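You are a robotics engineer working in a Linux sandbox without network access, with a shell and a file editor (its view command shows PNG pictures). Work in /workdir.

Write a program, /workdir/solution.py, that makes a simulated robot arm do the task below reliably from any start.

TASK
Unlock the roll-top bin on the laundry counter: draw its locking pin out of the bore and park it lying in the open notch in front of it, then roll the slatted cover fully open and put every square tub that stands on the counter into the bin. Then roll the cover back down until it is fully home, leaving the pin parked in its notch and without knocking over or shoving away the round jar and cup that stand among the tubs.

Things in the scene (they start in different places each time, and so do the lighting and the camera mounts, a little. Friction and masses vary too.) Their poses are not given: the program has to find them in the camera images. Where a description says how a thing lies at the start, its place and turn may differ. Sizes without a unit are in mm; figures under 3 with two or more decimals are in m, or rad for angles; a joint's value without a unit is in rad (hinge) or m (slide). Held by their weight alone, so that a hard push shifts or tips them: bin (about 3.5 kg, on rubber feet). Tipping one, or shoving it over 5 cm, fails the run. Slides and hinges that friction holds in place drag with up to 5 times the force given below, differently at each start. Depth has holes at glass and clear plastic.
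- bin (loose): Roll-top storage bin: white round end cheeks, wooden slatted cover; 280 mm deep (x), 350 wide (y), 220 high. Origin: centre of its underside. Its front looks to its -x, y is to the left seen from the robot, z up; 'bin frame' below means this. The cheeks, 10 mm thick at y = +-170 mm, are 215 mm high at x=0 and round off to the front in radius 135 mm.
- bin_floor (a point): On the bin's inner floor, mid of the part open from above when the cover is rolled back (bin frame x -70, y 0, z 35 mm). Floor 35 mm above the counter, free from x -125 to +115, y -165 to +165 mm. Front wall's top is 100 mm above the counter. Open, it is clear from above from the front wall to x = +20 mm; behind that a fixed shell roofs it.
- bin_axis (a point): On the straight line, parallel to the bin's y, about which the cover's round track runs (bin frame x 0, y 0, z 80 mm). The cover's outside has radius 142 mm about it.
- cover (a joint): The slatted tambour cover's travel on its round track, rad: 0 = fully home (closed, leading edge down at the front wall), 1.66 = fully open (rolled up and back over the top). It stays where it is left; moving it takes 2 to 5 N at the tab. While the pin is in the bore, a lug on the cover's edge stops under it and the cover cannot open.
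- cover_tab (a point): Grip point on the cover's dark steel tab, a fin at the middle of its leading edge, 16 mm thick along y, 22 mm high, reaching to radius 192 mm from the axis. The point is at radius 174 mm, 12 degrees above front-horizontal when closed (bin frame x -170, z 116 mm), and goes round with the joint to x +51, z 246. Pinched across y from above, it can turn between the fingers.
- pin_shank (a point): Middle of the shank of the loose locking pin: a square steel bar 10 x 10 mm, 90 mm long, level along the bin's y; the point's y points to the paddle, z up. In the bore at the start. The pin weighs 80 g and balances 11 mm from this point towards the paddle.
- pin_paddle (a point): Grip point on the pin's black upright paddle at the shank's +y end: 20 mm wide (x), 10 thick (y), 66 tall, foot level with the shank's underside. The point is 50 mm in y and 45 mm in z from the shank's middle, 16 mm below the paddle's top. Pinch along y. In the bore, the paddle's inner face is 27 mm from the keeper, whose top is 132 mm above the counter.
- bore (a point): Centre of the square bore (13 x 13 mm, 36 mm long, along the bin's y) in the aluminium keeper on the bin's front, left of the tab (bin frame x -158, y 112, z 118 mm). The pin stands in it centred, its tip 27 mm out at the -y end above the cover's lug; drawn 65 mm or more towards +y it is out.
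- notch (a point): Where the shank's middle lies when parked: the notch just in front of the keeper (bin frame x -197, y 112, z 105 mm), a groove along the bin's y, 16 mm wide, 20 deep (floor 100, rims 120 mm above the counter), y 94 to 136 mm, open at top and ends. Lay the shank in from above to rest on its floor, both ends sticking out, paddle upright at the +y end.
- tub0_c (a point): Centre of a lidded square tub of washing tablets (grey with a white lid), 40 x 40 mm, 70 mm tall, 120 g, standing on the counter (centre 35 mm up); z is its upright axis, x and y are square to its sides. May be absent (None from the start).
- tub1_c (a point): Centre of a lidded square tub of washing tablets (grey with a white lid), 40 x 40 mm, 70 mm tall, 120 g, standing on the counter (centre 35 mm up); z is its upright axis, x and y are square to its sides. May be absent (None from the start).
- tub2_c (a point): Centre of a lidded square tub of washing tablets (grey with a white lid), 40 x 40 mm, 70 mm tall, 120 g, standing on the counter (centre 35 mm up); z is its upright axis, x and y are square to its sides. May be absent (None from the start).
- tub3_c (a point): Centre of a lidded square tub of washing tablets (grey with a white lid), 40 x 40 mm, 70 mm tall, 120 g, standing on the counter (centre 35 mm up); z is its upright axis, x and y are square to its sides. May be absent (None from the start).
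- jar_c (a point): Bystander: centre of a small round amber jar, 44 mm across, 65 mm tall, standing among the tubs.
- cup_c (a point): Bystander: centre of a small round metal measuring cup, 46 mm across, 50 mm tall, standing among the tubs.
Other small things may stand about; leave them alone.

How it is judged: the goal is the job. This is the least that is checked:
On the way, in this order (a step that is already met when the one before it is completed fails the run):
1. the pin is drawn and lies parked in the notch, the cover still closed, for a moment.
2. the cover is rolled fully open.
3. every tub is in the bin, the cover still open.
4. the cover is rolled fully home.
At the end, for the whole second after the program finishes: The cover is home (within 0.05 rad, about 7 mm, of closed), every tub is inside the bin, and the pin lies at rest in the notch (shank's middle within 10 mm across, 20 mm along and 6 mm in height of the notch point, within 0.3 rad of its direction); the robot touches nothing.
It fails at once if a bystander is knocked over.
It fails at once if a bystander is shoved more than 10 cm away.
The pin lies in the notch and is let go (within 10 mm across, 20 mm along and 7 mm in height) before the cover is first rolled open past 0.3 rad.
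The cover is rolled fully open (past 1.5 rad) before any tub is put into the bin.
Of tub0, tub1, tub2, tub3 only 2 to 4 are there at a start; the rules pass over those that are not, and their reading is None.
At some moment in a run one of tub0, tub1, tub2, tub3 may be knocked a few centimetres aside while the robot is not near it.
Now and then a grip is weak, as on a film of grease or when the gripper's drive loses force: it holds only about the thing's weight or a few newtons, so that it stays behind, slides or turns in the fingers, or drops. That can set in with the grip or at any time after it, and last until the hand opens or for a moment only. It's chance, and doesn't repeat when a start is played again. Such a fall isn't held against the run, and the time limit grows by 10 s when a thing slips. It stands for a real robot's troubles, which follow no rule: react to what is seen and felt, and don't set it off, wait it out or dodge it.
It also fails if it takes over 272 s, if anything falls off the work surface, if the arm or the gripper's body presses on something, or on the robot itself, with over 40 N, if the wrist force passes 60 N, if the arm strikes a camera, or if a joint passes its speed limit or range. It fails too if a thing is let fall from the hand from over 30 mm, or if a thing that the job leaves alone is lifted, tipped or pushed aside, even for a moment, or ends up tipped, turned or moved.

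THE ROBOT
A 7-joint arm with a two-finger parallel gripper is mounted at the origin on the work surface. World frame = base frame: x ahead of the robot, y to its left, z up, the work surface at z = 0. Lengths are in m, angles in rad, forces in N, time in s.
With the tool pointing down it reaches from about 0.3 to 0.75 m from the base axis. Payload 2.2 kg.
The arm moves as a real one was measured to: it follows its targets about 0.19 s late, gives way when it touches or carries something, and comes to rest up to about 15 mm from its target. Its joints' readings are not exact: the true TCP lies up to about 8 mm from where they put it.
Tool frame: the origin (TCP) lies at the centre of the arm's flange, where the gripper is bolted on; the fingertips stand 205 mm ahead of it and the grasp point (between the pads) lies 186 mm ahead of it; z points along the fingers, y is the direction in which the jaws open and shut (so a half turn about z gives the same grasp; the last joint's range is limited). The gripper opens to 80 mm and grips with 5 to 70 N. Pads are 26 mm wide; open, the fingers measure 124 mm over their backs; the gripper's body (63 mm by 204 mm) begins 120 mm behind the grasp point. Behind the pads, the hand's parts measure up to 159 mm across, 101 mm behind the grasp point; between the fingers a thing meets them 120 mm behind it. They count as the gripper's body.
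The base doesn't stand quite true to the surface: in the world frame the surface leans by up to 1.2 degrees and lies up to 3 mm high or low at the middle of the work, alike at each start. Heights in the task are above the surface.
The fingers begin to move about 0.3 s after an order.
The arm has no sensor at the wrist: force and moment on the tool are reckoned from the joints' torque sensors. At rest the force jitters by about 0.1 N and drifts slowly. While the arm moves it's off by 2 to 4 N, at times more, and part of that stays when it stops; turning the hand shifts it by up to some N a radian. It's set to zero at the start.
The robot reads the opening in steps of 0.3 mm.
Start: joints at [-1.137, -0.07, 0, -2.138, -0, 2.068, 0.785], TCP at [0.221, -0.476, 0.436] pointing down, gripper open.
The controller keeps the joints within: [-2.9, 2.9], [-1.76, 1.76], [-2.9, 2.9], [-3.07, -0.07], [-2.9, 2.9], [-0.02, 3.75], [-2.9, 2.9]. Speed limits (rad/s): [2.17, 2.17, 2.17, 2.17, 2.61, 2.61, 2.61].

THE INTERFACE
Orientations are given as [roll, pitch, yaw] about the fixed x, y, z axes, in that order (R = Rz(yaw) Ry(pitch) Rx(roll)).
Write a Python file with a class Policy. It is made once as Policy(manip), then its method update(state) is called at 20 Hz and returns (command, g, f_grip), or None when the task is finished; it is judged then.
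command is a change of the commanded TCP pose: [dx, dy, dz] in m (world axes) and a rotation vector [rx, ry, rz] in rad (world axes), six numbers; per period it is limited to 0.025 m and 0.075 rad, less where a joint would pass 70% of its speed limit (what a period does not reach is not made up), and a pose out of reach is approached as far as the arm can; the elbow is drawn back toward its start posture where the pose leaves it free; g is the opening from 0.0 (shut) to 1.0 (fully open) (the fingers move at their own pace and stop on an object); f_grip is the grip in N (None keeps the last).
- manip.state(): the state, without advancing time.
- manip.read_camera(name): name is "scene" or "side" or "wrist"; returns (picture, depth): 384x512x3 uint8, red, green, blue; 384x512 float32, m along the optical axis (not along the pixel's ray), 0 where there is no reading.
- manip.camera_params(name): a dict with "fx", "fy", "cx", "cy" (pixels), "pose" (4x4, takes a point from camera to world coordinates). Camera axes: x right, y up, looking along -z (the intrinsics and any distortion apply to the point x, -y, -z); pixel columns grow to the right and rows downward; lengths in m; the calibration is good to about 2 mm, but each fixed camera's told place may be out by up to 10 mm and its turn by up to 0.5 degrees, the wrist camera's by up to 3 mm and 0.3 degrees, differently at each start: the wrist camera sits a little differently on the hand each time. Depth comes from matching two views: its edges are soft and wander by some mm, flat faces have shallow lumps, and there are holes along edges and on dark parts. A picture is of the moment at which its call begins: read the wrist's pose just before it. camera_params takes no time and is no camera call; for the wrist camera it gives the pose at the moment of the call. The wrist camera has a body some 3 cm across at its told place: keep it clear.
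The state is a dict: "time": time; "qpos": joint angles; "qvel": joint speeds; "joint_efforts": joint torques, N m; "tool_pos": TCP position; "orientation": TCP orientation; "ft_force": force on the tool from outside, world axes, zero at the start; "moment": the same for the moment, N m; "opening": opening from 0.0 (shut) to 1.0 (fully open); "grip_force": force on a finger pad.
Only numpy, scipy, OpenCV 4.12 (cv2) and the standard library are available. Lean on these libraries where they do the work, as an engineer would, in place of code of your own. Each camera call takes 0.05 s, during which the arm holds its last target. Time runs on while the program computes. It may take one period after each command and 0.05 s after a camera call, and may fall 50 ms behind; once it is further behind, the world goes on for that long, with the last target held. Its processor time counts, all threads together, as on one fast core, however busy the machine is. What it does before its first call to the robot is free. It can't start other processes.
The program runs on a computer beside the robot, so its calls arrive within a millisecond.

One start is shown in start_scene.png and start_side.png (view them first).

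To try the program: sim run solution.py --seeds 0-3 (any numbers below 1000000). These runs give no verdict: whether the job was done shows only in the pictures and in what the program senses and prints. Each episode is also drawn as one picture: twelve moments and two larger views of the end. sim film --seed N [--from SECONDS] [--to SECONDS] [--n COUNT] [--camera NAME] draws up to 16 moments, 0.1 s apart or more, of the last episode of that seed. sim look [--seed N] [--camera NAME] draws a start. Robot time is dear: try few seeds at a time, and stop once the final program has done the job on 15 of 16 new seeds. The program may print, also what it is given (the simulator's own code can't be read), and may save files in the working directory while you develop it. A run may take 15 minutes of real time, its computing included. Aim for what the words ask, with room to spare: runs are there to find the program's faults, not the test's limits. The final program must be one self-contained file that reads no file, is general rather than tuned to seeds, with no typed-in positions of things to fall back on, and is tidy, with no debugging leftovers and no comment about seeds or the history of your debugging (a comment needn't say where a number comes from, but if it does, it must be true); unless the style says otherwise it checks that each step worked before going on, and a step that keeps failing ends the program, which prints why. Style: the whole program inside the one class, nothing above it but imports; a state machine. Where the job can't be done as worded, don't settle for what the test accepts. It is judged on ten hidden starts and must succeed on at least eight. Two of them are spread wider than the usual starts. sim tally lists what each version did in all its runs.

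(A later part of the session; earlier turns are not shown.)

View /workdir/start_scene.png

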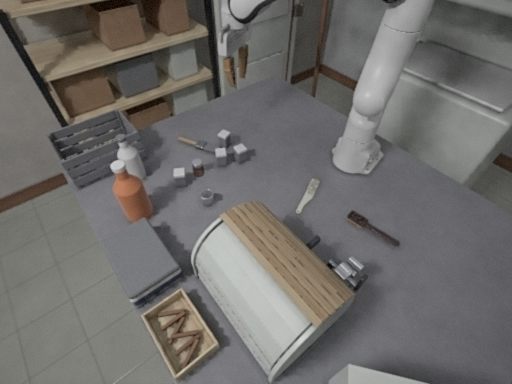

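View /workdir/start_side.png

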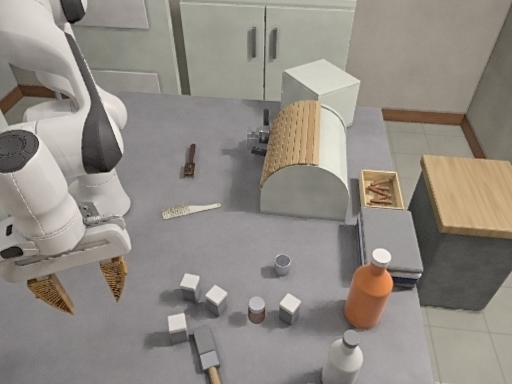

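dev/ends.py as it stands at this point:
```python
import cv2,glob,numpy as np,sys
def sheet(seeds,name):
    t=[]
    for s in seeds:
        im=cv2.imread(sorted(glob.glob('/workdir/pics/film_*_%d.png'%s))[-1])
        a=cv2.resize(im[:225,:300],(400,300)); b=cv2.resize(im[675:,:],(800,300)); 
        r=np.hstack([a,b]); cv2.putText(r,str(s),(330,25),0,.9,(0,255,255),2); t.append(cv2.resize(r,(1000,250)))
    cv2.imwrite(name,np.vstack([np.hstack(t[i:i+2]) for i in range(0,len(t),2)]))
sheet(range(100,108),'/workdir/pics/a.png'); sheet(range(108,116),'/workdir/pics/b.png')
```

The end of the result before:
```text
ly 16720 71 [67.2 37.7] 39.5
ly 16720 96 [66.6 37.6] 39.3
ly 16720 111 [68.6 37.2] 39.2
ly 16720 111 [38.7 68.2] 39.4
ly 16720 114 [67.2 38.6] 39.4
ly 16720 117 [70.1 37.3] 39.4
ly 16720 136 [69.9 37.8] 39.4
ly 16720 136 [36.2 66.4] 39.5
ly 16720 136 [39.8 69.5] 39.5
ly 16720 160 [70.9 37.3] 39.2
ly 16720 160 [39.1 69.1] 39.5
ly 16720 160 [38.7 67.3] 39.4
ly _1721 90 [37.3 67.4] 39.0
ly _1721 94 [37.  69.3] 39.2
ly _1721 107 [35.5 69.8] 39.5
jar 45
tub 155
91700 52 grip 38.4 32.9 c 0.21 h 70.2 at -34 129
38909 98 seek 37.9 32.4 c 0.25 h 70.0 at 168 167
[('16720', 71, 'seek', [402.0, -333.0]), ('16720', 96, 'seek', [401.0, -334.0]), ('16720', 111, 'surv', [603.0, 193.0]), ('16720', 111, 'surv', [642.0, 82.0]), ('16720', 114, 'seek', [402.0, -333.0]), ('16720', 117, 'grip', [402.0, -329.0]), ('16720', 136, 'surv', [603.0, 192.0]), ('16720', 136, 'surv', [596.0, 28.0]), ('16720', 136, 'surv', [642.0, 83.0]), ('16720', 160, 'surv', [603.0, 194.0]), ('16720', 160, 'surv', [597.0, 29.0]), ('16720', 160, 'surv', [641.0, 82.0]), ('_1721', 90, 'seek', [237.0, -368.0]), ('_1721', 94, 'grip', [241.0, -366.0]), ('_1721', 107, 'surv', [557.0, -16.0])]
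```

```bash
cd /workdir; sim run solution.py --seeds 200-207 | grep -v "drawn\|printed"
```

```bash
cd /workdir; sed -i '$d' dev/ends.py; echo "a=int(sys.argv[1]); sheet(range(a,a+8),'/workdir/pics/a.png')" >> dev/ends.py; python3 dev/ends.py 200
```

View /workdir/pics/a.png

```text
seed 200: ran (166.79 s, 4.74 s of it while the program computed)
  peaks (forces smoothed over 0.04 s; joint_speed as a share of its limit): {'wrist_N': 24.81, 'joint_speed': 0.36}
    165.3 s  done: cover home, pin parked, 4 of 4 tubs seen in the bin, none seen on the counter
seed 201: ran (167.75 s, 4.65 s of it while the program computed)
  peaks (forces smoothed over 0.04 s; joint_speed as a share of its limit): {'wrist_N': 24.48, 'joint_speed': 0.51}
    166.3 s  done: cover home, pin parked, 4 of 4 tubs seen in the bin, none seen on the counter
seed 202: ran (150.39 s, 4.89 s of it while the program computed)
  peaks (forces smoothed over 0.04 s; joint_speed as a share of its limit): {'wrist_N': 23.71, 'joint_speed': 0.44}
    148.9 s  done: cover home, pin parked, 3 of 3 tubs seen in the bin, none seen on the counter
seed 203: ran (120.37 s, 3.73 s of it while the program computed)
  peaks (forces smoothed over 0.04 s; joint_speed as a share of its limit): {'wrist_N': 23.34, 'joint_speed': 0.44}
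    118.9 s  done: cover home, pin parked, 2 of 2 tubs seen in the bin, none seen on the counter
seed 204: ran (124.81 s, 3.91 s of it while the program computed)
  peaks (forces smoothed over 0.04 s; joint_speed as a share of its limit): {'wrist_N': 23.97, 'joint_speed': 0.49}
    123.3 s  done: cover home, pin parked, 2 of 2 tubs seen in the bin, none seen on the counter
seed 205: ran (173.1 s, 5.55 s of it while the program computed)
  peaks (forces smoothed over 0.04 s; joint_speed as a share of its limit): {'wrist_N': 22.19, 'joint_speed': 0.52}
    171.6 s  done: cover home, pin parked, 4 of 4 tubs seen in the bin, none seen on the counter
seed 206: ran (173.82 s, 4.83 s of it while the program computed)
  peaks (forces smoothed over 0.04 s; joint_speed as a share of its limit): {'wrist_N': 24.46, 'joint_speed': 0.32}
    172.3 s  done: cover home, pin parked, 4 of 4 tubs seen in the bin, none seen on the counter
seed 207: ran (147.79 s, 4.29 s of it while the program computed)
  peaks (forces smoothed over 0.04 s; joint_speed as a share of its limit): {'wrist_N': 23.84, 'joint_speed': 0.42}
    146.3 s  done: cover home, pin parked, 3 of 3 tubs seen in the bin, none seen on the counter
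8 run
```

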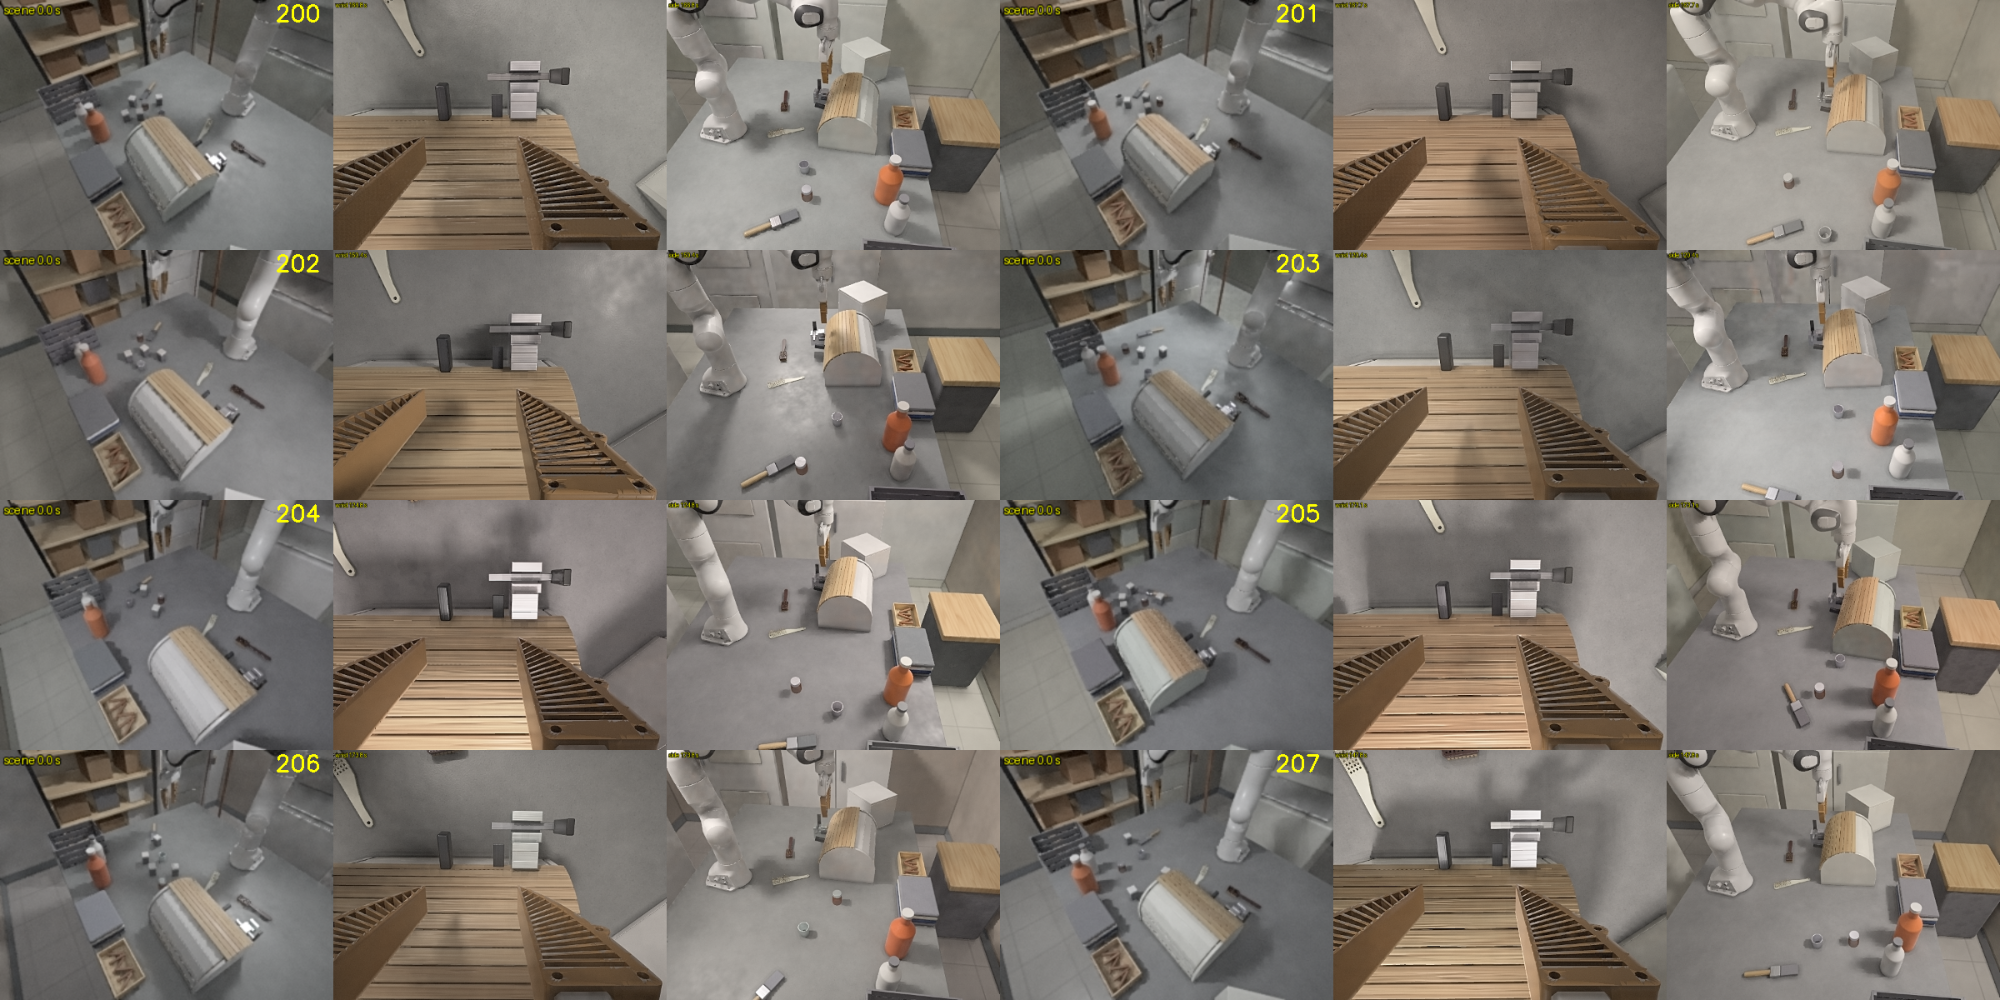

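```bash
cd /workdir; sim run solution.py --seeds 208-215 | grep -v "drawn\|printed"; python3 dev/ends.py 208; sim tally | tail -8
```

View /workdir/pics/a.png

```text
seed 208: ran (126.27 s, 3.87 s of it while the program computed)
  peaks (forces smoothed over 0.04 s; joint_speed as a share of its limit): {'wrist_N': 21.83, 'joint_speed': 0.3}
    124.7 s  done: cover home, pin parked, 2 of 2 tubs seen in the bin, none seen on the counter
seed 209: ran (175.19 s, 4.99 s of it while the program computed)
  peaks (forces smoothed over 0.04 s; joint_speed as a share of its limit): {'wrist_N': 21.88, 'joint_speed': 0.47}
    173.7 s  done: cover home, pin parked, 4 of 4 tubs seen in the bin, none seen on the counter
seed 210: ran (150.84 s, 4.74 s of it while the program computed)
  peaks (forces smoothed over 0.04 s; joint_speed as a share of its limit): {'wrist_N': 23.1, 'joint_speed': 0.58}
    149.3 s  done: cover home, pin parked, 3 of 3 tubs seen in the bin, none seen on the counter
seed 211: ran (148.18 s, 4.48 s of it while the program computed)
  peaks (forces smoothed over 0.04 s; joint_speed as a share of its limit): {'wrist_N': 25.22, 'joint_speed': 0.35}
    146.7 s  done: cover home, pin parked, 3 of 3 tubs seen in the bin, none seen on the counter
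seed 212: ran (145.0 s, 4.45 s of it while the program computed)
  peaks (forces smoothed over 0.04 s; joint_speed as a share of its limit): {'wrist_N': 21.31, 'joint_speed': 0.41}
    143.5 s  done: cover home, pin parked, 3 of 3 tubs seen in the bin, none seen on the counter
seed 213: ran (176.97 s, 4.97 s of it while the program computed)
  peaks (forces smoothed over 0.04 s; joint_speed as a share of its limit): {'wrist_N': 23.2, 'joint_speed': 0.54}
    175.4 s  done: cover home, pin parked, 4 of 4 tubs seen in the bin, none seen on the counter
seed 214: ran (166.98 s, 5.08 s of it while the program computed)
  peaks (forces smoothed over 0.04 s; joint_speed as a share of its limit): {'wrist_N': 26.32, 'joint_speed': 0.44}
    165.5 s  done: cover home, pin parked, 4 of 4 tubs seen in the bin, none seen on the counter
seed 215: ran (119.49 s, 3.84 s of it while the program computed)
  peaks (forces smoothed over 0.04 s; joint_speed as a share of its limit): {'wrist_N': 23.42, 'joint_speed': 0.39}
    113.0 s  the cover is stuck
    118.0 s  done: cover home, pin parked, 2 of 2 tubs seen in the bin, none seen on the counter
8 run
version 11, dev/runa.py: 1 runs, on seeds 20; peak wrist force 6 N, highest fall 121 mm, largest shift of a thing to be left alone 0 mm
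version 12, dev/runb.py: 1 runs, on seeds 25; peak wrist force 7 N, highest fall 5 mm, largest shift of a thing to be left alone 0 mm
version 13, dev/runc.py: 2 runs, on seeds 30-31; peak wrist force 24 N, highest fall 207 mm, largest shift of a thing to be left alone 0 mm
version 14, dev/runp.py: 4 runs, on seeds 12,24-25,31; peak wrist force 4 N, highest fall 0 mm, largest shift of a thing to be left alone 0 mm
version 15, dev/runt.py: 1 runs, on seeds 32; peak wrist force 16 N, highest fall 0 mm, largest shift of a thing to be left alone 0 mm
version 16, solution.py: 16 runs, on seeds 100-115; peak wrist force 27 N, highest fall 0 mm, largest shift of a thing to be left alone 0 mm
version 17, dev/run.py: 1 runs, on seeds 106; peak wrist force 23 N, highest fall 0 mm, largest shift of a thing to be left alone 0 mm
version 18, solution.py as it stands: 16 runs, on seeds 200-215; peak wrist force 26 N, highest fall 0 mm, largest shift of a thing to be left alone 12 mm
```

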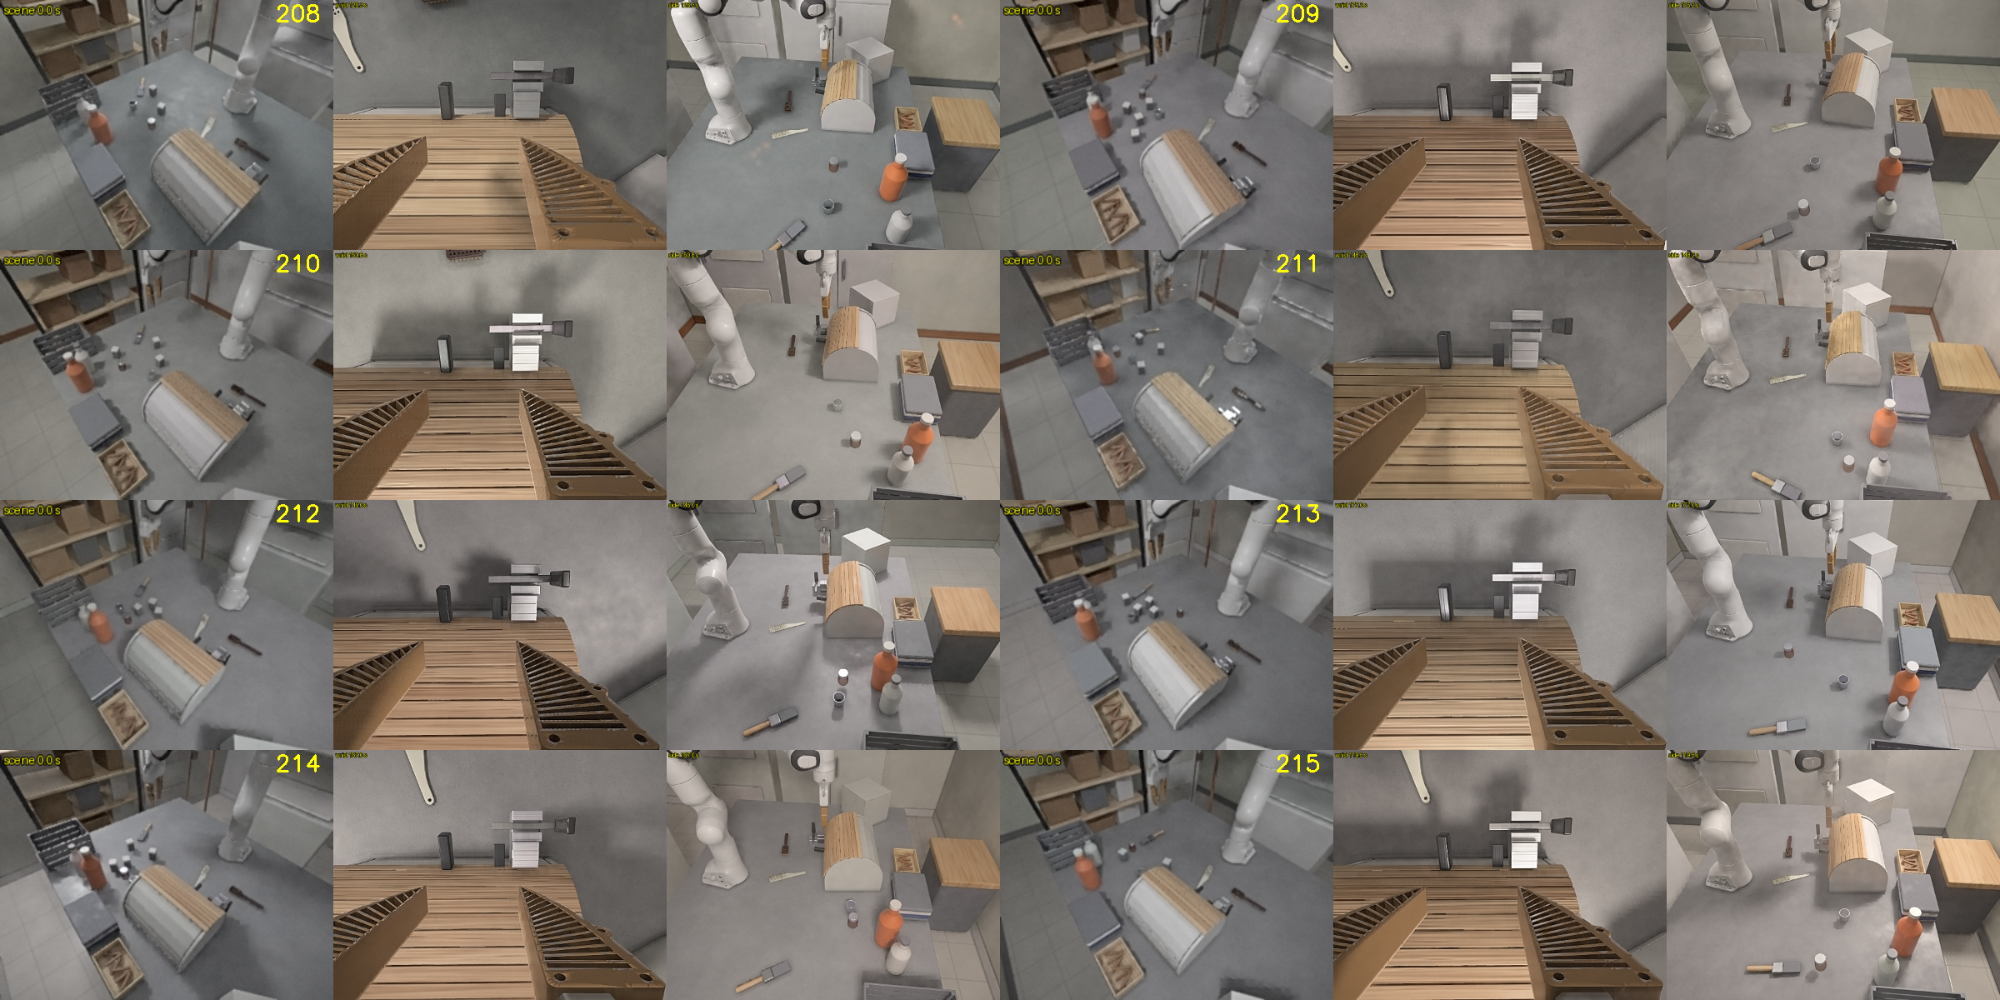

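```bash
cd /workdir; sim tally | head -12; for s in $(seq 200 215); do sim film --seed $s --n 2 --camera side; done; python3 -c "
import cv2,glob
print(cv2.imread(sorted(glob.glob('pics/part_*_200.png'))[-1]).shape)"
```

```text
versions 1-6: 24 runs
version 7, dev/run.py: 4 runs, on seeds 4,7,9,12; peak wrist force 24 N, highest fall 0 mm, largest shift of a thing to be left alone 0 mm
version 8, dev/run.py: 3 runs, on seeds 20-22; peak wrist force 61 N, highest fall 122 mm, largest shift of a thing to be left alone 29 mm
version 9, dev/run.py: 1 runs, on seeds 20; peak wrist force 4 N, highest fall 99 mm, largest shift of a thing to be left alone 0 mm
version 10, dev/run.py: 4 runs, on seeds 23-26; peak wrist force 5 N, highest fall 100 mm, largest shift of a thing to be left alone 0 mm
version 11, dev/runa.py: 1 runs, on seeds 20; peak wrist force 6 N, highest fall 121 mm, largest shift of a thing to be left alone 0 mm
version 12, dev/runb.py: 1 runs, on seeds 25; peak wrist force 7 N, highest fall 5 mm, largest shift of a thing to be left alone 0 mm
version 13, dev/runc.py: 2 runs, on seeds 30-31; peak wrist force 24 N, highest fall 207 mm, largest shift of a thing to be left alone 0 mm
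version 14, dev/runp.py: 4 runs, on seeds 12,24-25,31; peak wrist force 4 N, highest fall 0 mm, largest shift of a thing to be left alone 0 mm
version 15, dev/runt.py: 1 runs, on seeds 32; peak wrist force 16 N, highest fall 0 mm, largest shift of a thing to be left alone 0 mm
version 16, solution.py: 16 runs, on seeds 100-115; peak wrist force 27 N, highest fall 0 mm, largest shift of a thing to be left alone 0 mm
version 17, dev/run.py: 1 runs, on seeds 106; peak wrist force 23 N, highest fall 0 mm, largest shift of a thing to be left alone 0 mm
picture: /workdir/pics/part_4_200.png
picture: /workdir/pics/part_5_201.png
picture: /workdir/pics/part_6_202.png
picture: /workdir/pics/part_7_203.png
picture: /workdir/pics/part_8_204.png
picture: /workdir/pics/part_9_205.png
picture: /workdir/pics/part_10_206.png
picture: /workdir/pics/part_11_207.png
picture: /workdir/pics/part_12_208.png
picture: /workdir/pics/part_13_209.png
picture: /workdir/pics/part_14_210.png
picture: /workdir/pics/part_15_211.png
picture: /workdir/pics/part_16_212.png
picture: /workdir/pics/part_17_213.png
picture: /workdir/pics/part_18_214.png
picture: /workdir/pics/part_19_215.png
(450, 1200, 3)
```

```bash
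cd /workdir && sim tally | tail -30; ls pics | grep part_; sim --help 2>&1 | head -30
```

```text
versions 1-6: 24 runs
version 7, dev/run.py: 4 runs, on seeds 4,7,9,12; peak wrist force 24 N, highest fall 0 mm, largest shift of a thing to be left alone 0 mm
version 8, dev/run.py: 3 runs, on seeds 20-22; peak wrist force 61 N, highest fall 122 mm, largest shift of a thing to be left alone 29 mm
version 9, dev/run.py: 1 runs, on seeds 20; peak wrist force 4 N, highest fall 99 mm, largest shift of a thing to be left alone 0 mm
version 10, dev/run.py: 4 runs, on seeds 23-26; peak wrist force 5 N, highest fall 100 mm, largest shift of a thing to be left alone 0 mm
version 11, dev/runa.py: 1 runs, on seeds 20; peak wrist force 6 N, highest fall 121 mm, largest shift of a thing to be left alone 0 mm
version 12, dev/runb.py: 1 runs, on seeds 25; peak wrist force 7 N, highest fall 5 mm, largest shift of a thing to be left alone 0 mm
version 13, dev/runc.py: 2 runs, on seeds 30-31; peak wrist force 24 N, highest fall 207 mm, largest shift of a thing to be left alone 0 mm
version 14, dev/runp.py: 4 runs, on seeds 12,24-25,31; peak wrist force 4 N, highest fall 0 mm, largest shift of a thing to be left alone 0 mm
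version 15, dev/runt.py: 1 runs, on seeds 32; peak wrist force 16 N, highest fall 0 mm, largest shift of a thing to be left alone 0 mm
version 16, solution.py: 16 runs, on seeds 100-115; peak wrist force 27 N, highest fall 0 mm, largest shift of a thing to be left alone 0 mm
version 17, dev/run.py: 1 runs, on seeds 106; peak wrist force 23 N, highest fall 0 mm, largest shift of a thing to be left alone 0 mm
version 18, solution.py as it stands: 16 runs, on seeds 200-215; peak wrist force 26 N, highest fall 0 mm, largest shift of a thing to be left alone 12 mm
part_0_5.png
part_10_206.png
part_11_207.png
part_12_208.png
part_13_209.png
part_14_210.png
part_15_211.png
part_16_212.png
part_17_213.png
part_18_214.png
part_19_215.png
part_1_20.png
part_2_106.png
part_3_115.png
part_4_200.png
part_5_201.png
part_6_202.png
part_7_203.png
part_8_204.png
part_9_205.png
usage: sim [-h] {run,look,film,tally} ...

positional arguments:
  {run,look,film,tally}

options:
  -h, --help            show this help message and exit
```

```bash
cd /workdir && python3 -c "
import cv2,numpy as np
ims=[]
for s in range(200,216):
    im=cv2.imread(f'pics/part_{s-196}_{s}.png')
    h,w=im.shape[:2]
    a,b=im[:,:w//2],im[:,w//2:]
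    d=cv2.addWeighted(a,.5,b,.5,0)
    d=np.dstack([cv2.cvtColor(a,6),cv2.cvtColor(a,6),cv2.cvtColor(b,6)])
    cv2.putText(d,str(s),(10,60),0,1,(0,255,0),2)
    ims.append(d)
for k in range(2):
    g=np.vstack([np.hstack(ims[8*k+3*r:8*k+min(3*r+3,8)]+([np.zeros_like(ims[0])] if r==2 else [])) for r in range(3)])
    cv2.imwrite(f'pics/d{k}.png',g)
"
```

View /workdir/pics/d0.png

View /workdir/pics/d1.png

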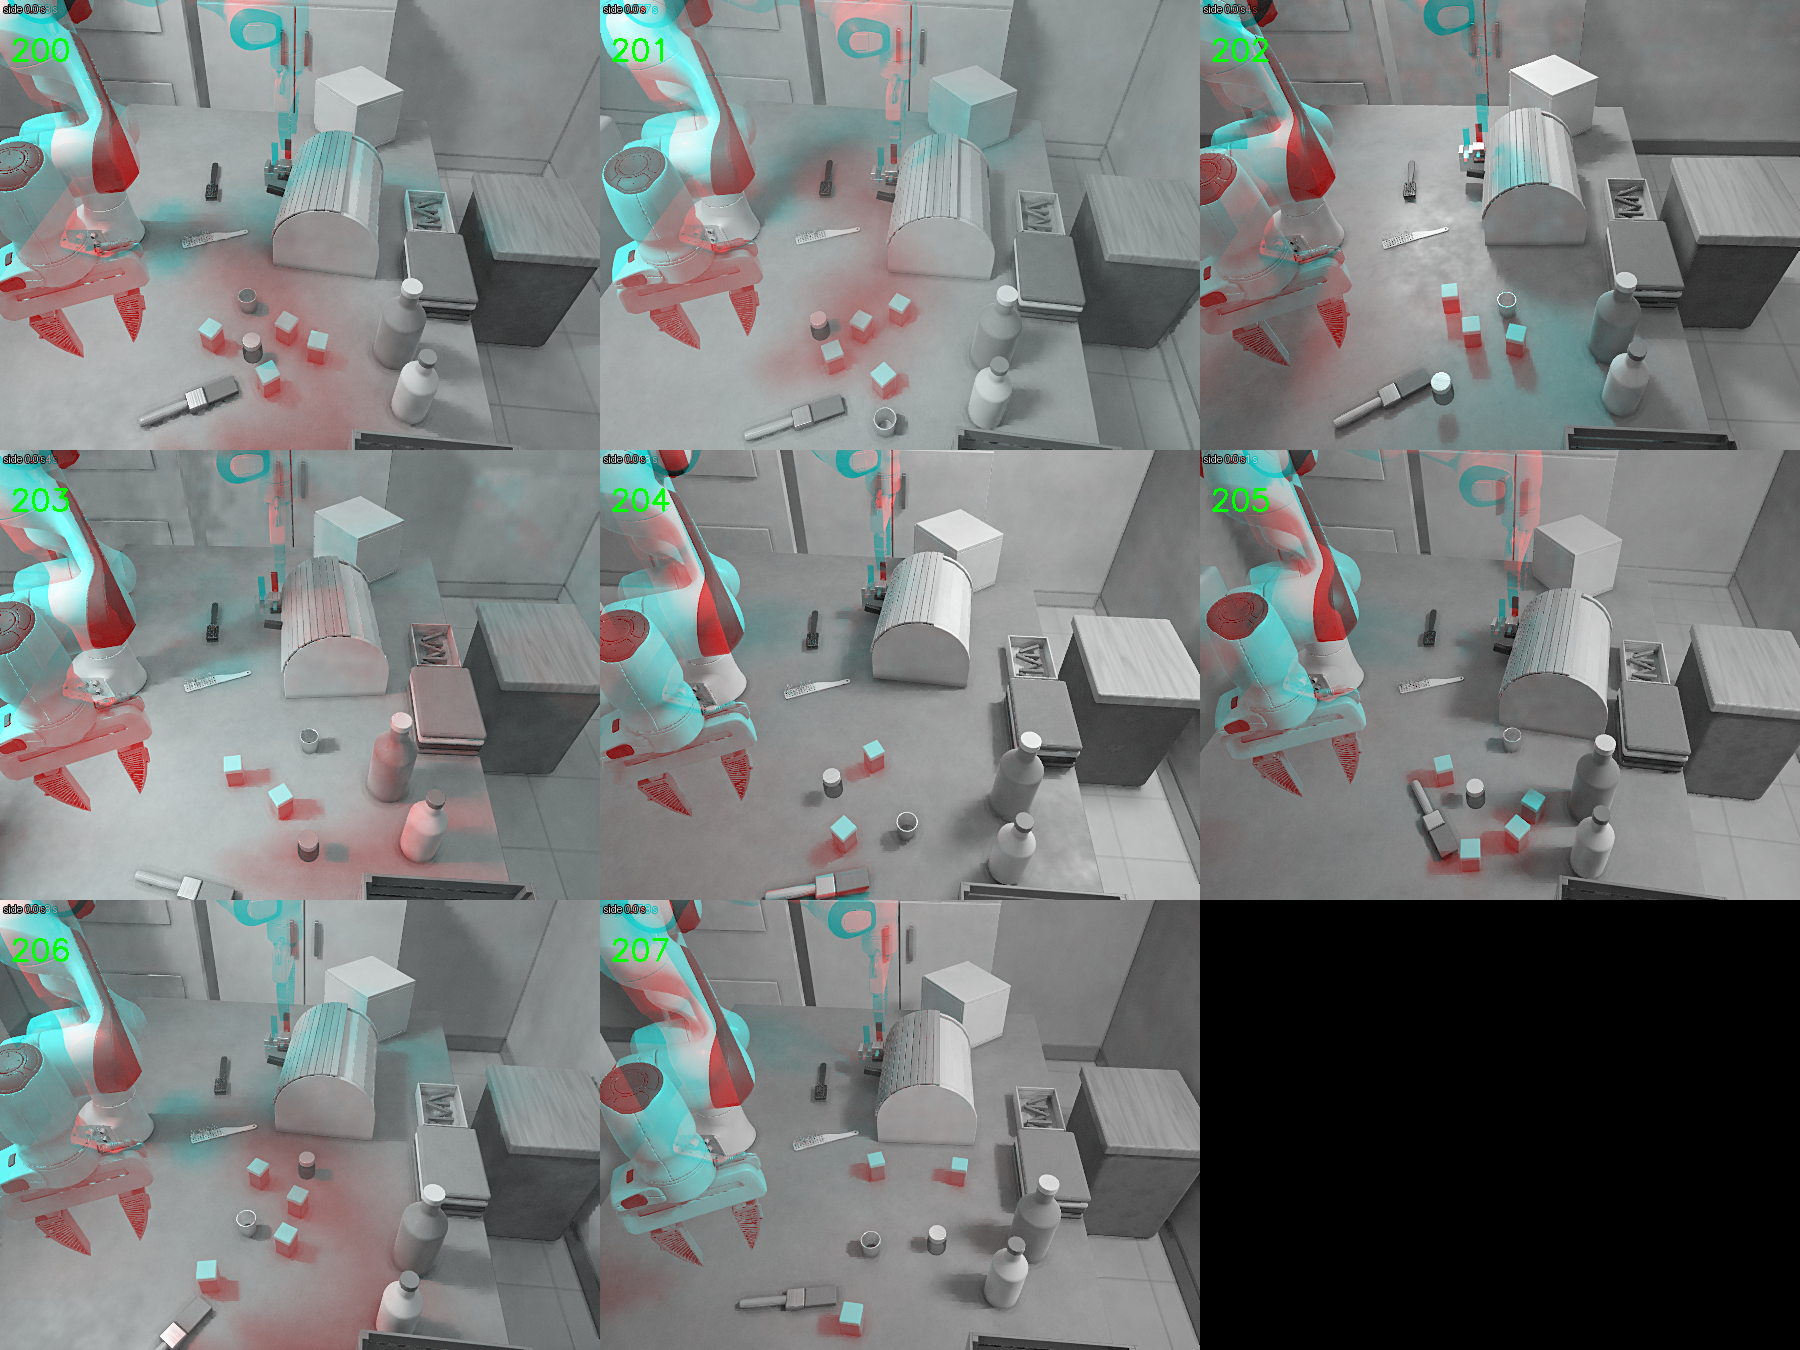

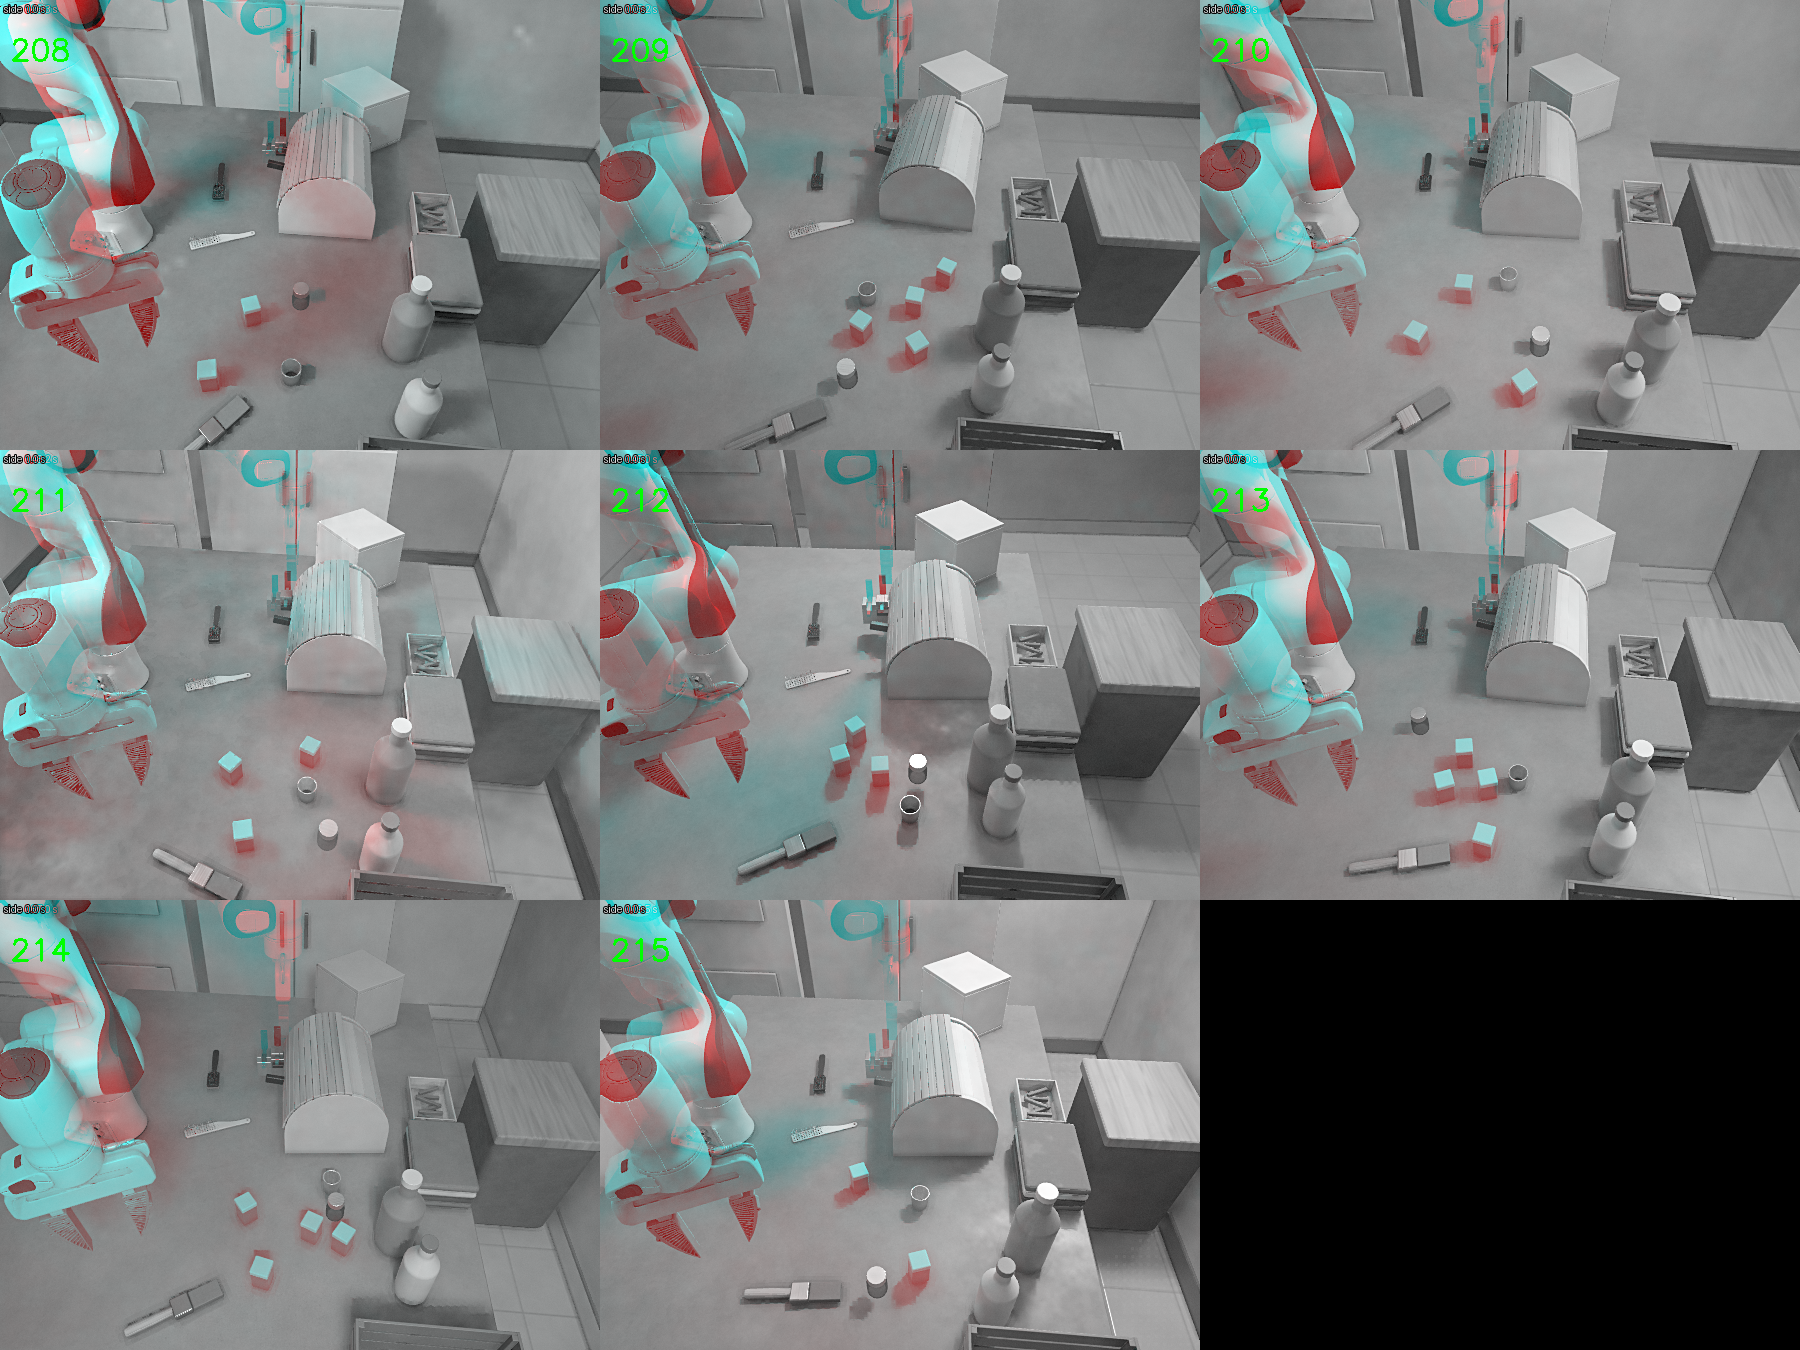

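```bash
cd /workdir && python3 -c "
import cv2,numpy as np
o=[]
for s,(x,y) in ((204,(130,270)),(214,(220,230))):
    im=cv2.imread(f'pics/part_{s-196}_{s}.png')
    w=im.shape[1]
    a,b=im[:,:w//2],im[:,w//2:]
    o.append(cv2.resize(np.hstack([a[y:y+180,x:x+220],b[y:y+180,x:x+220]]),None,fx=3,fy=3,interpolation=cv2.INTER_CUBIC))
cv2.imwrite('pics/a.png',np.vstack(o))
"; sim film --seed 204 --n 16 --camera side
```

View /workdir/pics/a.png

```text
picture: /workdir/pics/part_20_204.png
```

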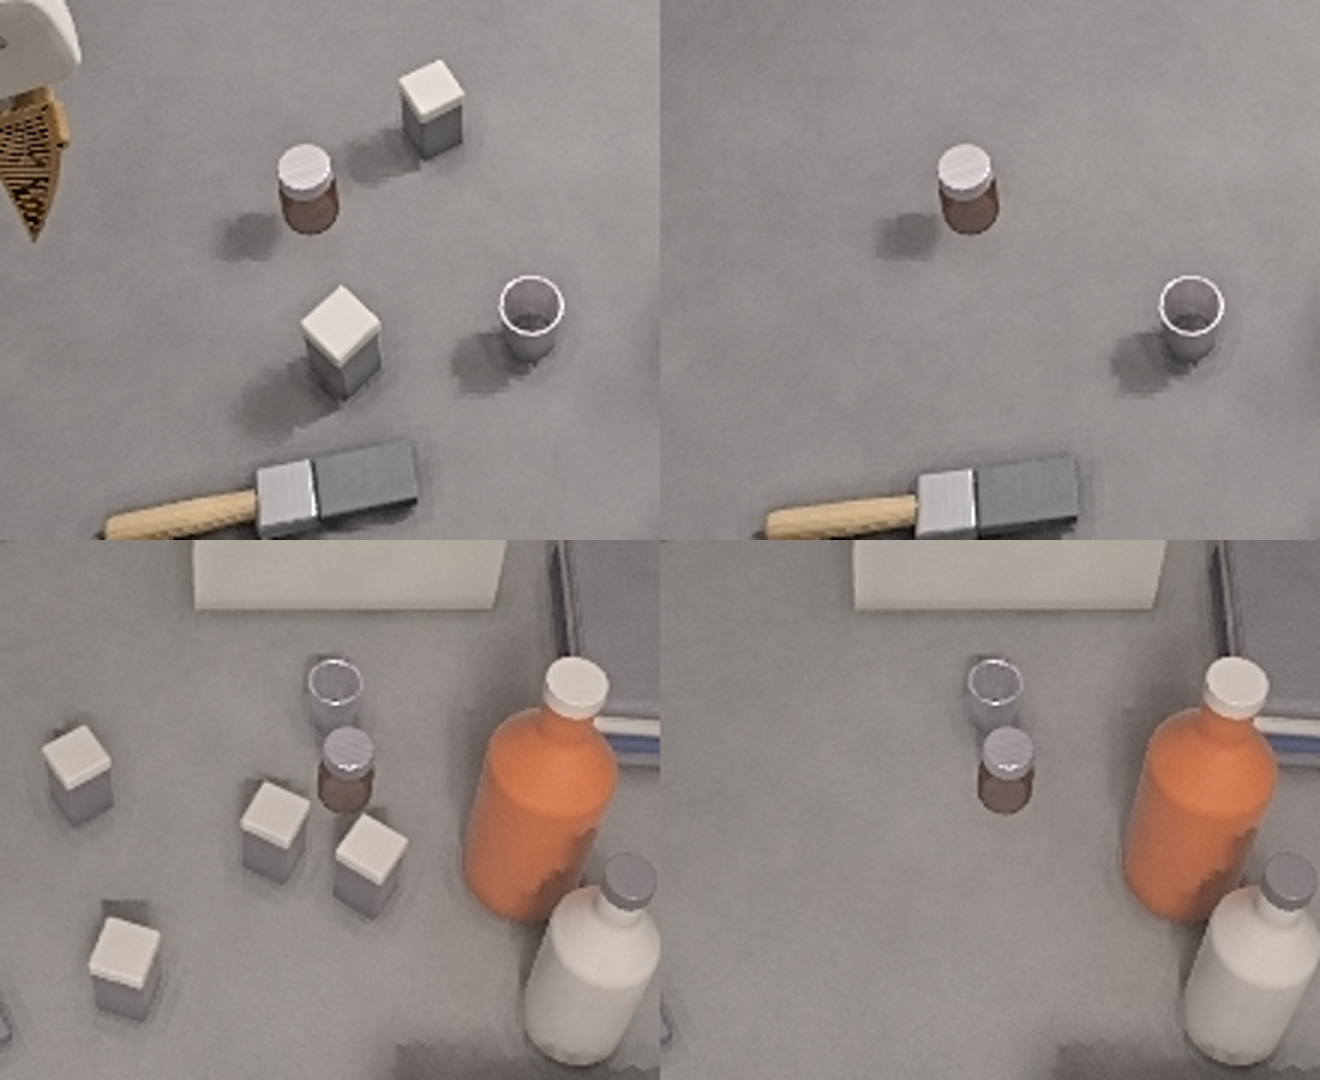

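View /workdir/pics/part_20_204.png

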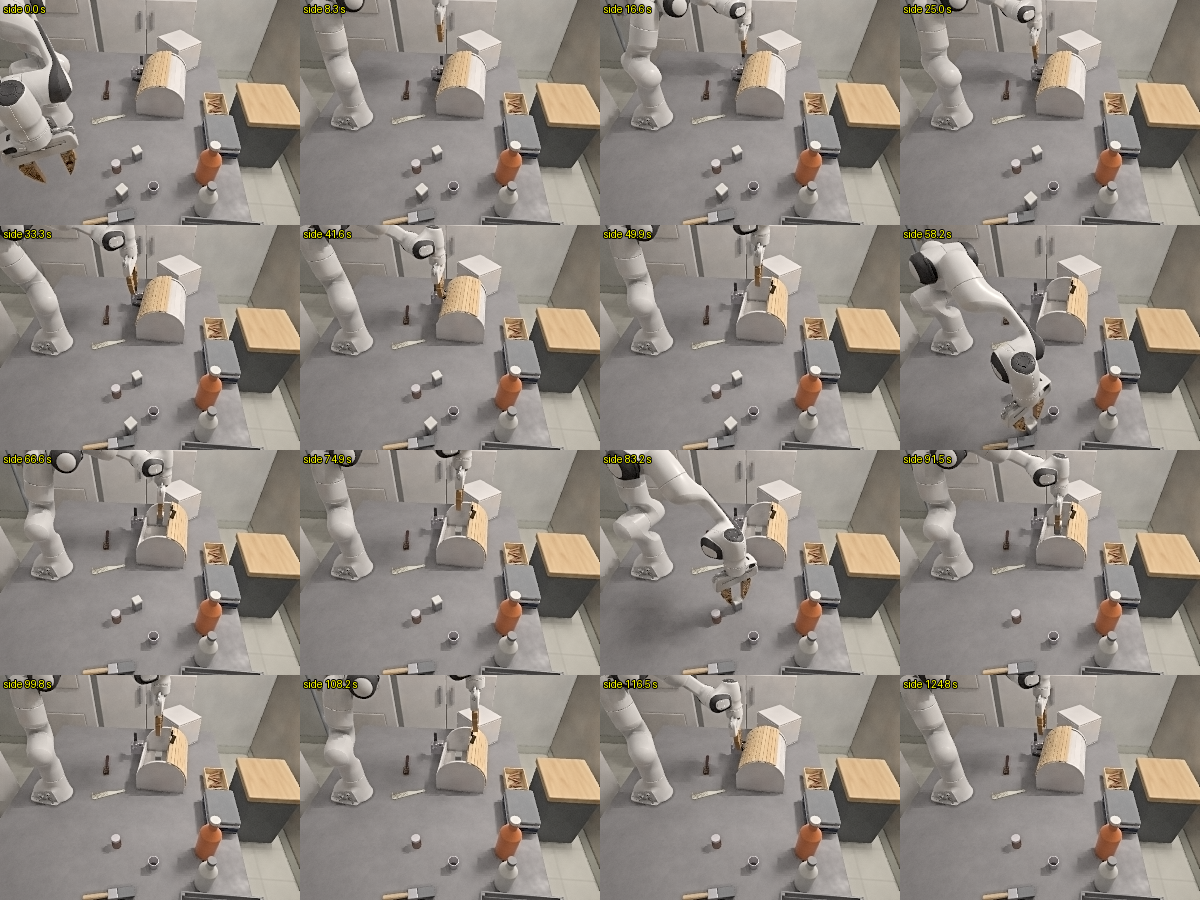

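```bash
cd /workdir && for r in "10 50" "56 58" "59 60" "61 70"; do set -- $r; sim film --seed 204 --from $1 --to $2 --n 2 --camera side; done; python3 -c "
import cv2,numpy as np
o=[]
for k in range(21,25):
    im=cv2.imread(f'pics/part_{k}_204.png')
    w=im.shape[1]
    a,b=im[:,:w//2],im[:,w//2:]
    x,y=150,320
    o.append(cv2.resize(np.vstack([a[y:y+130,x:x+150],b[y:y+130,x:x+150]]),None,fx=3,fy=3,interpolation=cv2.INTER_CUBIC))
cv2.imwrite('pics/a.png',np.hstack(o))
"
```

View /workdir/pics/a.png

```text
picture: /workdir/pics/part_21_204.png
picture: /workdir/pics/part_22_204.png
picture: /workdir/pics/part_23_204.png
picture: /workdir/pics/part_24_204.png
```

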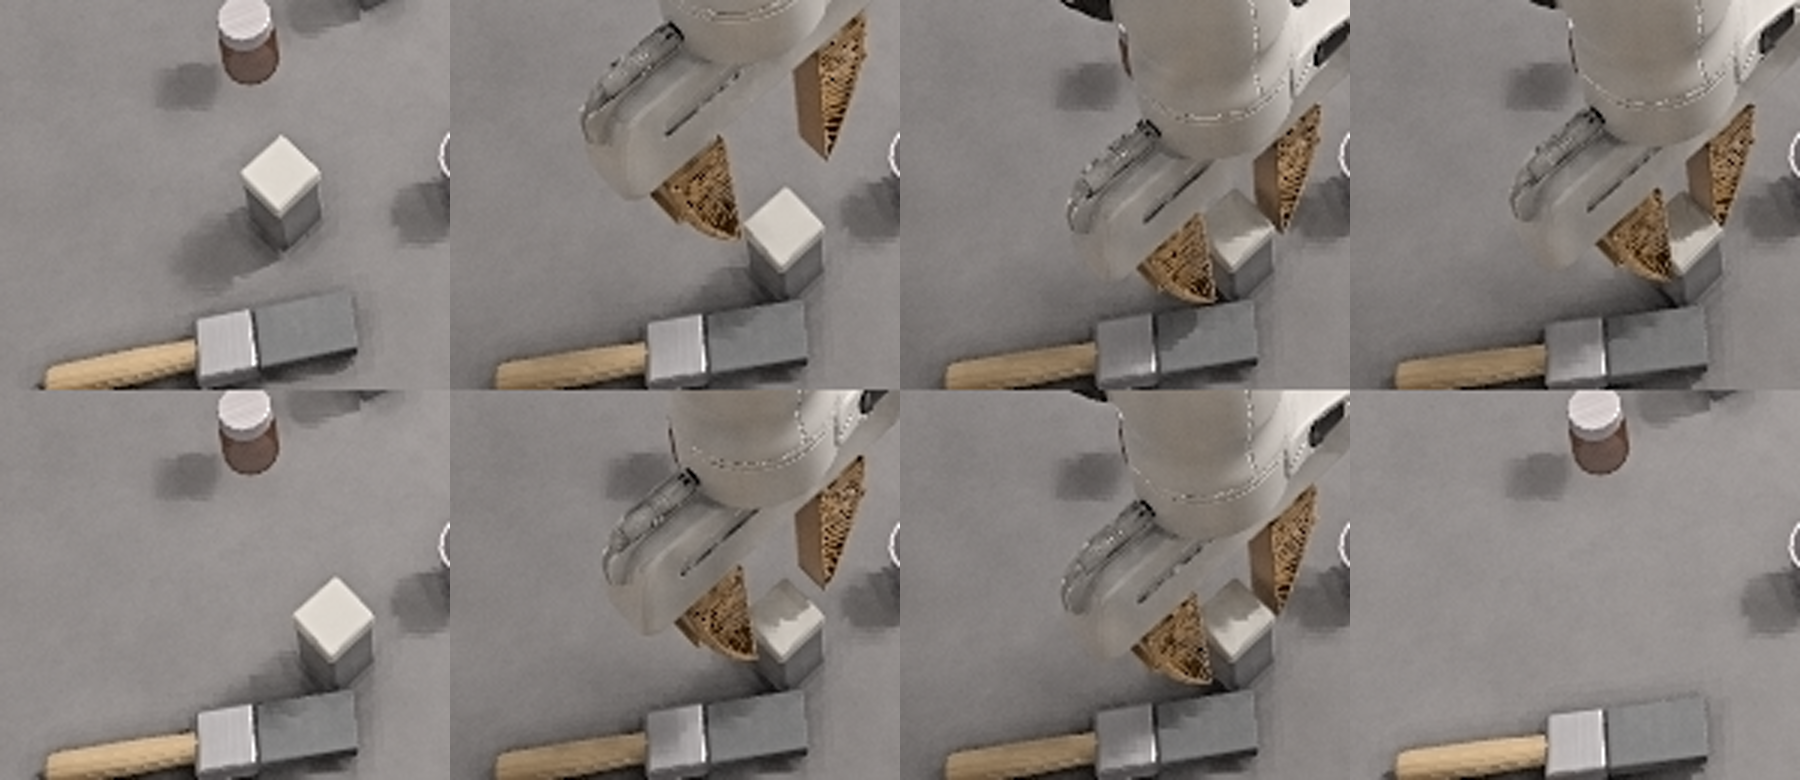

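```bash
cd /workdir && python3 -c "
import cv2,numpy as np
def fr(k,i):
    im=cv2.imread(f'pics/part_{k}_204.png',0);w=im.shape[1]//2
    return cv2.resize(im[:,i*w:(i+1)*w],None,fx=8,fy=8,interpolation=cv2.INTER_CUBIC)
ref=fr(21,0)
for name,(x,y,w,h) in (('ferrule',(212,420,26,26)),('tip',(256,422,16,22))):
  T=ref[y*8:(y+h)*8,x*8:(x+w)*8]
  for t,k,i in ((50,21,1),(56,22,0),(59,23,0),(60,23,1),(61,24,0),(70,24,1)):
    S=fr(k,i)[(y-8)*8:,(x-8)*8:(x+w+8)*8]
    S=cv2.copyMakeBorder(S,0,64,0,0,cv2.BORDER_REPLICATE)
    r=cv2.matchTemplate(S,T,cv2.TM_CCOEFF_NORMED);_,v,_,p=cv2.minMaxLoc(r)
    print(name,t,np.array(p)/8-8,round(v,2))
"; sim tally | tail -1; head -30 solution.py; grep -n -i "seed\|debug\|pkl\|open(" solution.py
```

```text
ferrule 50 [0.125 1.5  ] 0.95
ferrule 56 [0.125 1.625] 0.93
ferrule 59 [0.    1.875] 0.82
ferrule 60 [0.    1.875] 0.81
ferrule 61 [0.    2.875] 0.8
ferrule 70 [0.    2.625] 0.93
tip 50 [0.125 3.375] 0.97
tip 56 [0.125 3.25 ] 0.98
tip 59 [0.125 3.375] 0.97
tip 60 [0.125 3.25 ] 0.98
tip 61 [0.25  5.125] 0.97
tip 70 [0.125 5.75 ] 0.97
version 18, solution.py as it stands: 16 runs, on seeds 200-215; peak wrist force 26 N, highest fall 0 mm, largest shift of a thing to be left alone 12 mm
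from collections import Counter, deque
from itertools import product

import cv2
import numpy as np
from scipy import ndimage
from scipy.cluster.vq import kmeans2
from scipy.optimize import least_squares
from scipy.spatial.transform import Rotation


class Policy:
    """Unlocks the roll-top bin, parks the pin, stows the tubs and shuts the cover.

    A state machine: each state is a generator method that yields one command per
    period and returns the next state (None when the job is done). Poses are 4x4
    matrices. The "hand" frame is the tool frame moved to the grasp point. Shapes
    are lists of boxes, each a (centre, half size) pair.
    """

    class Failure(Exception):
        """A step kept failing; the message says why."""

    # Motion
    DT = 0.05
    LAG_PERIODS = 4             # how late the arm follows its targets
    TRIM_GAIN = 2.5
    TRIM_LIMIT = np.array([0.04, 0.04, 0.04, 0.12, 0.12, 0.12])
    TRAVEL_Z = 0.31             # height of the grasp point on long moves
    TRAVEL_REACH = 0.67         # its greatest distance from the base axis at that height
```

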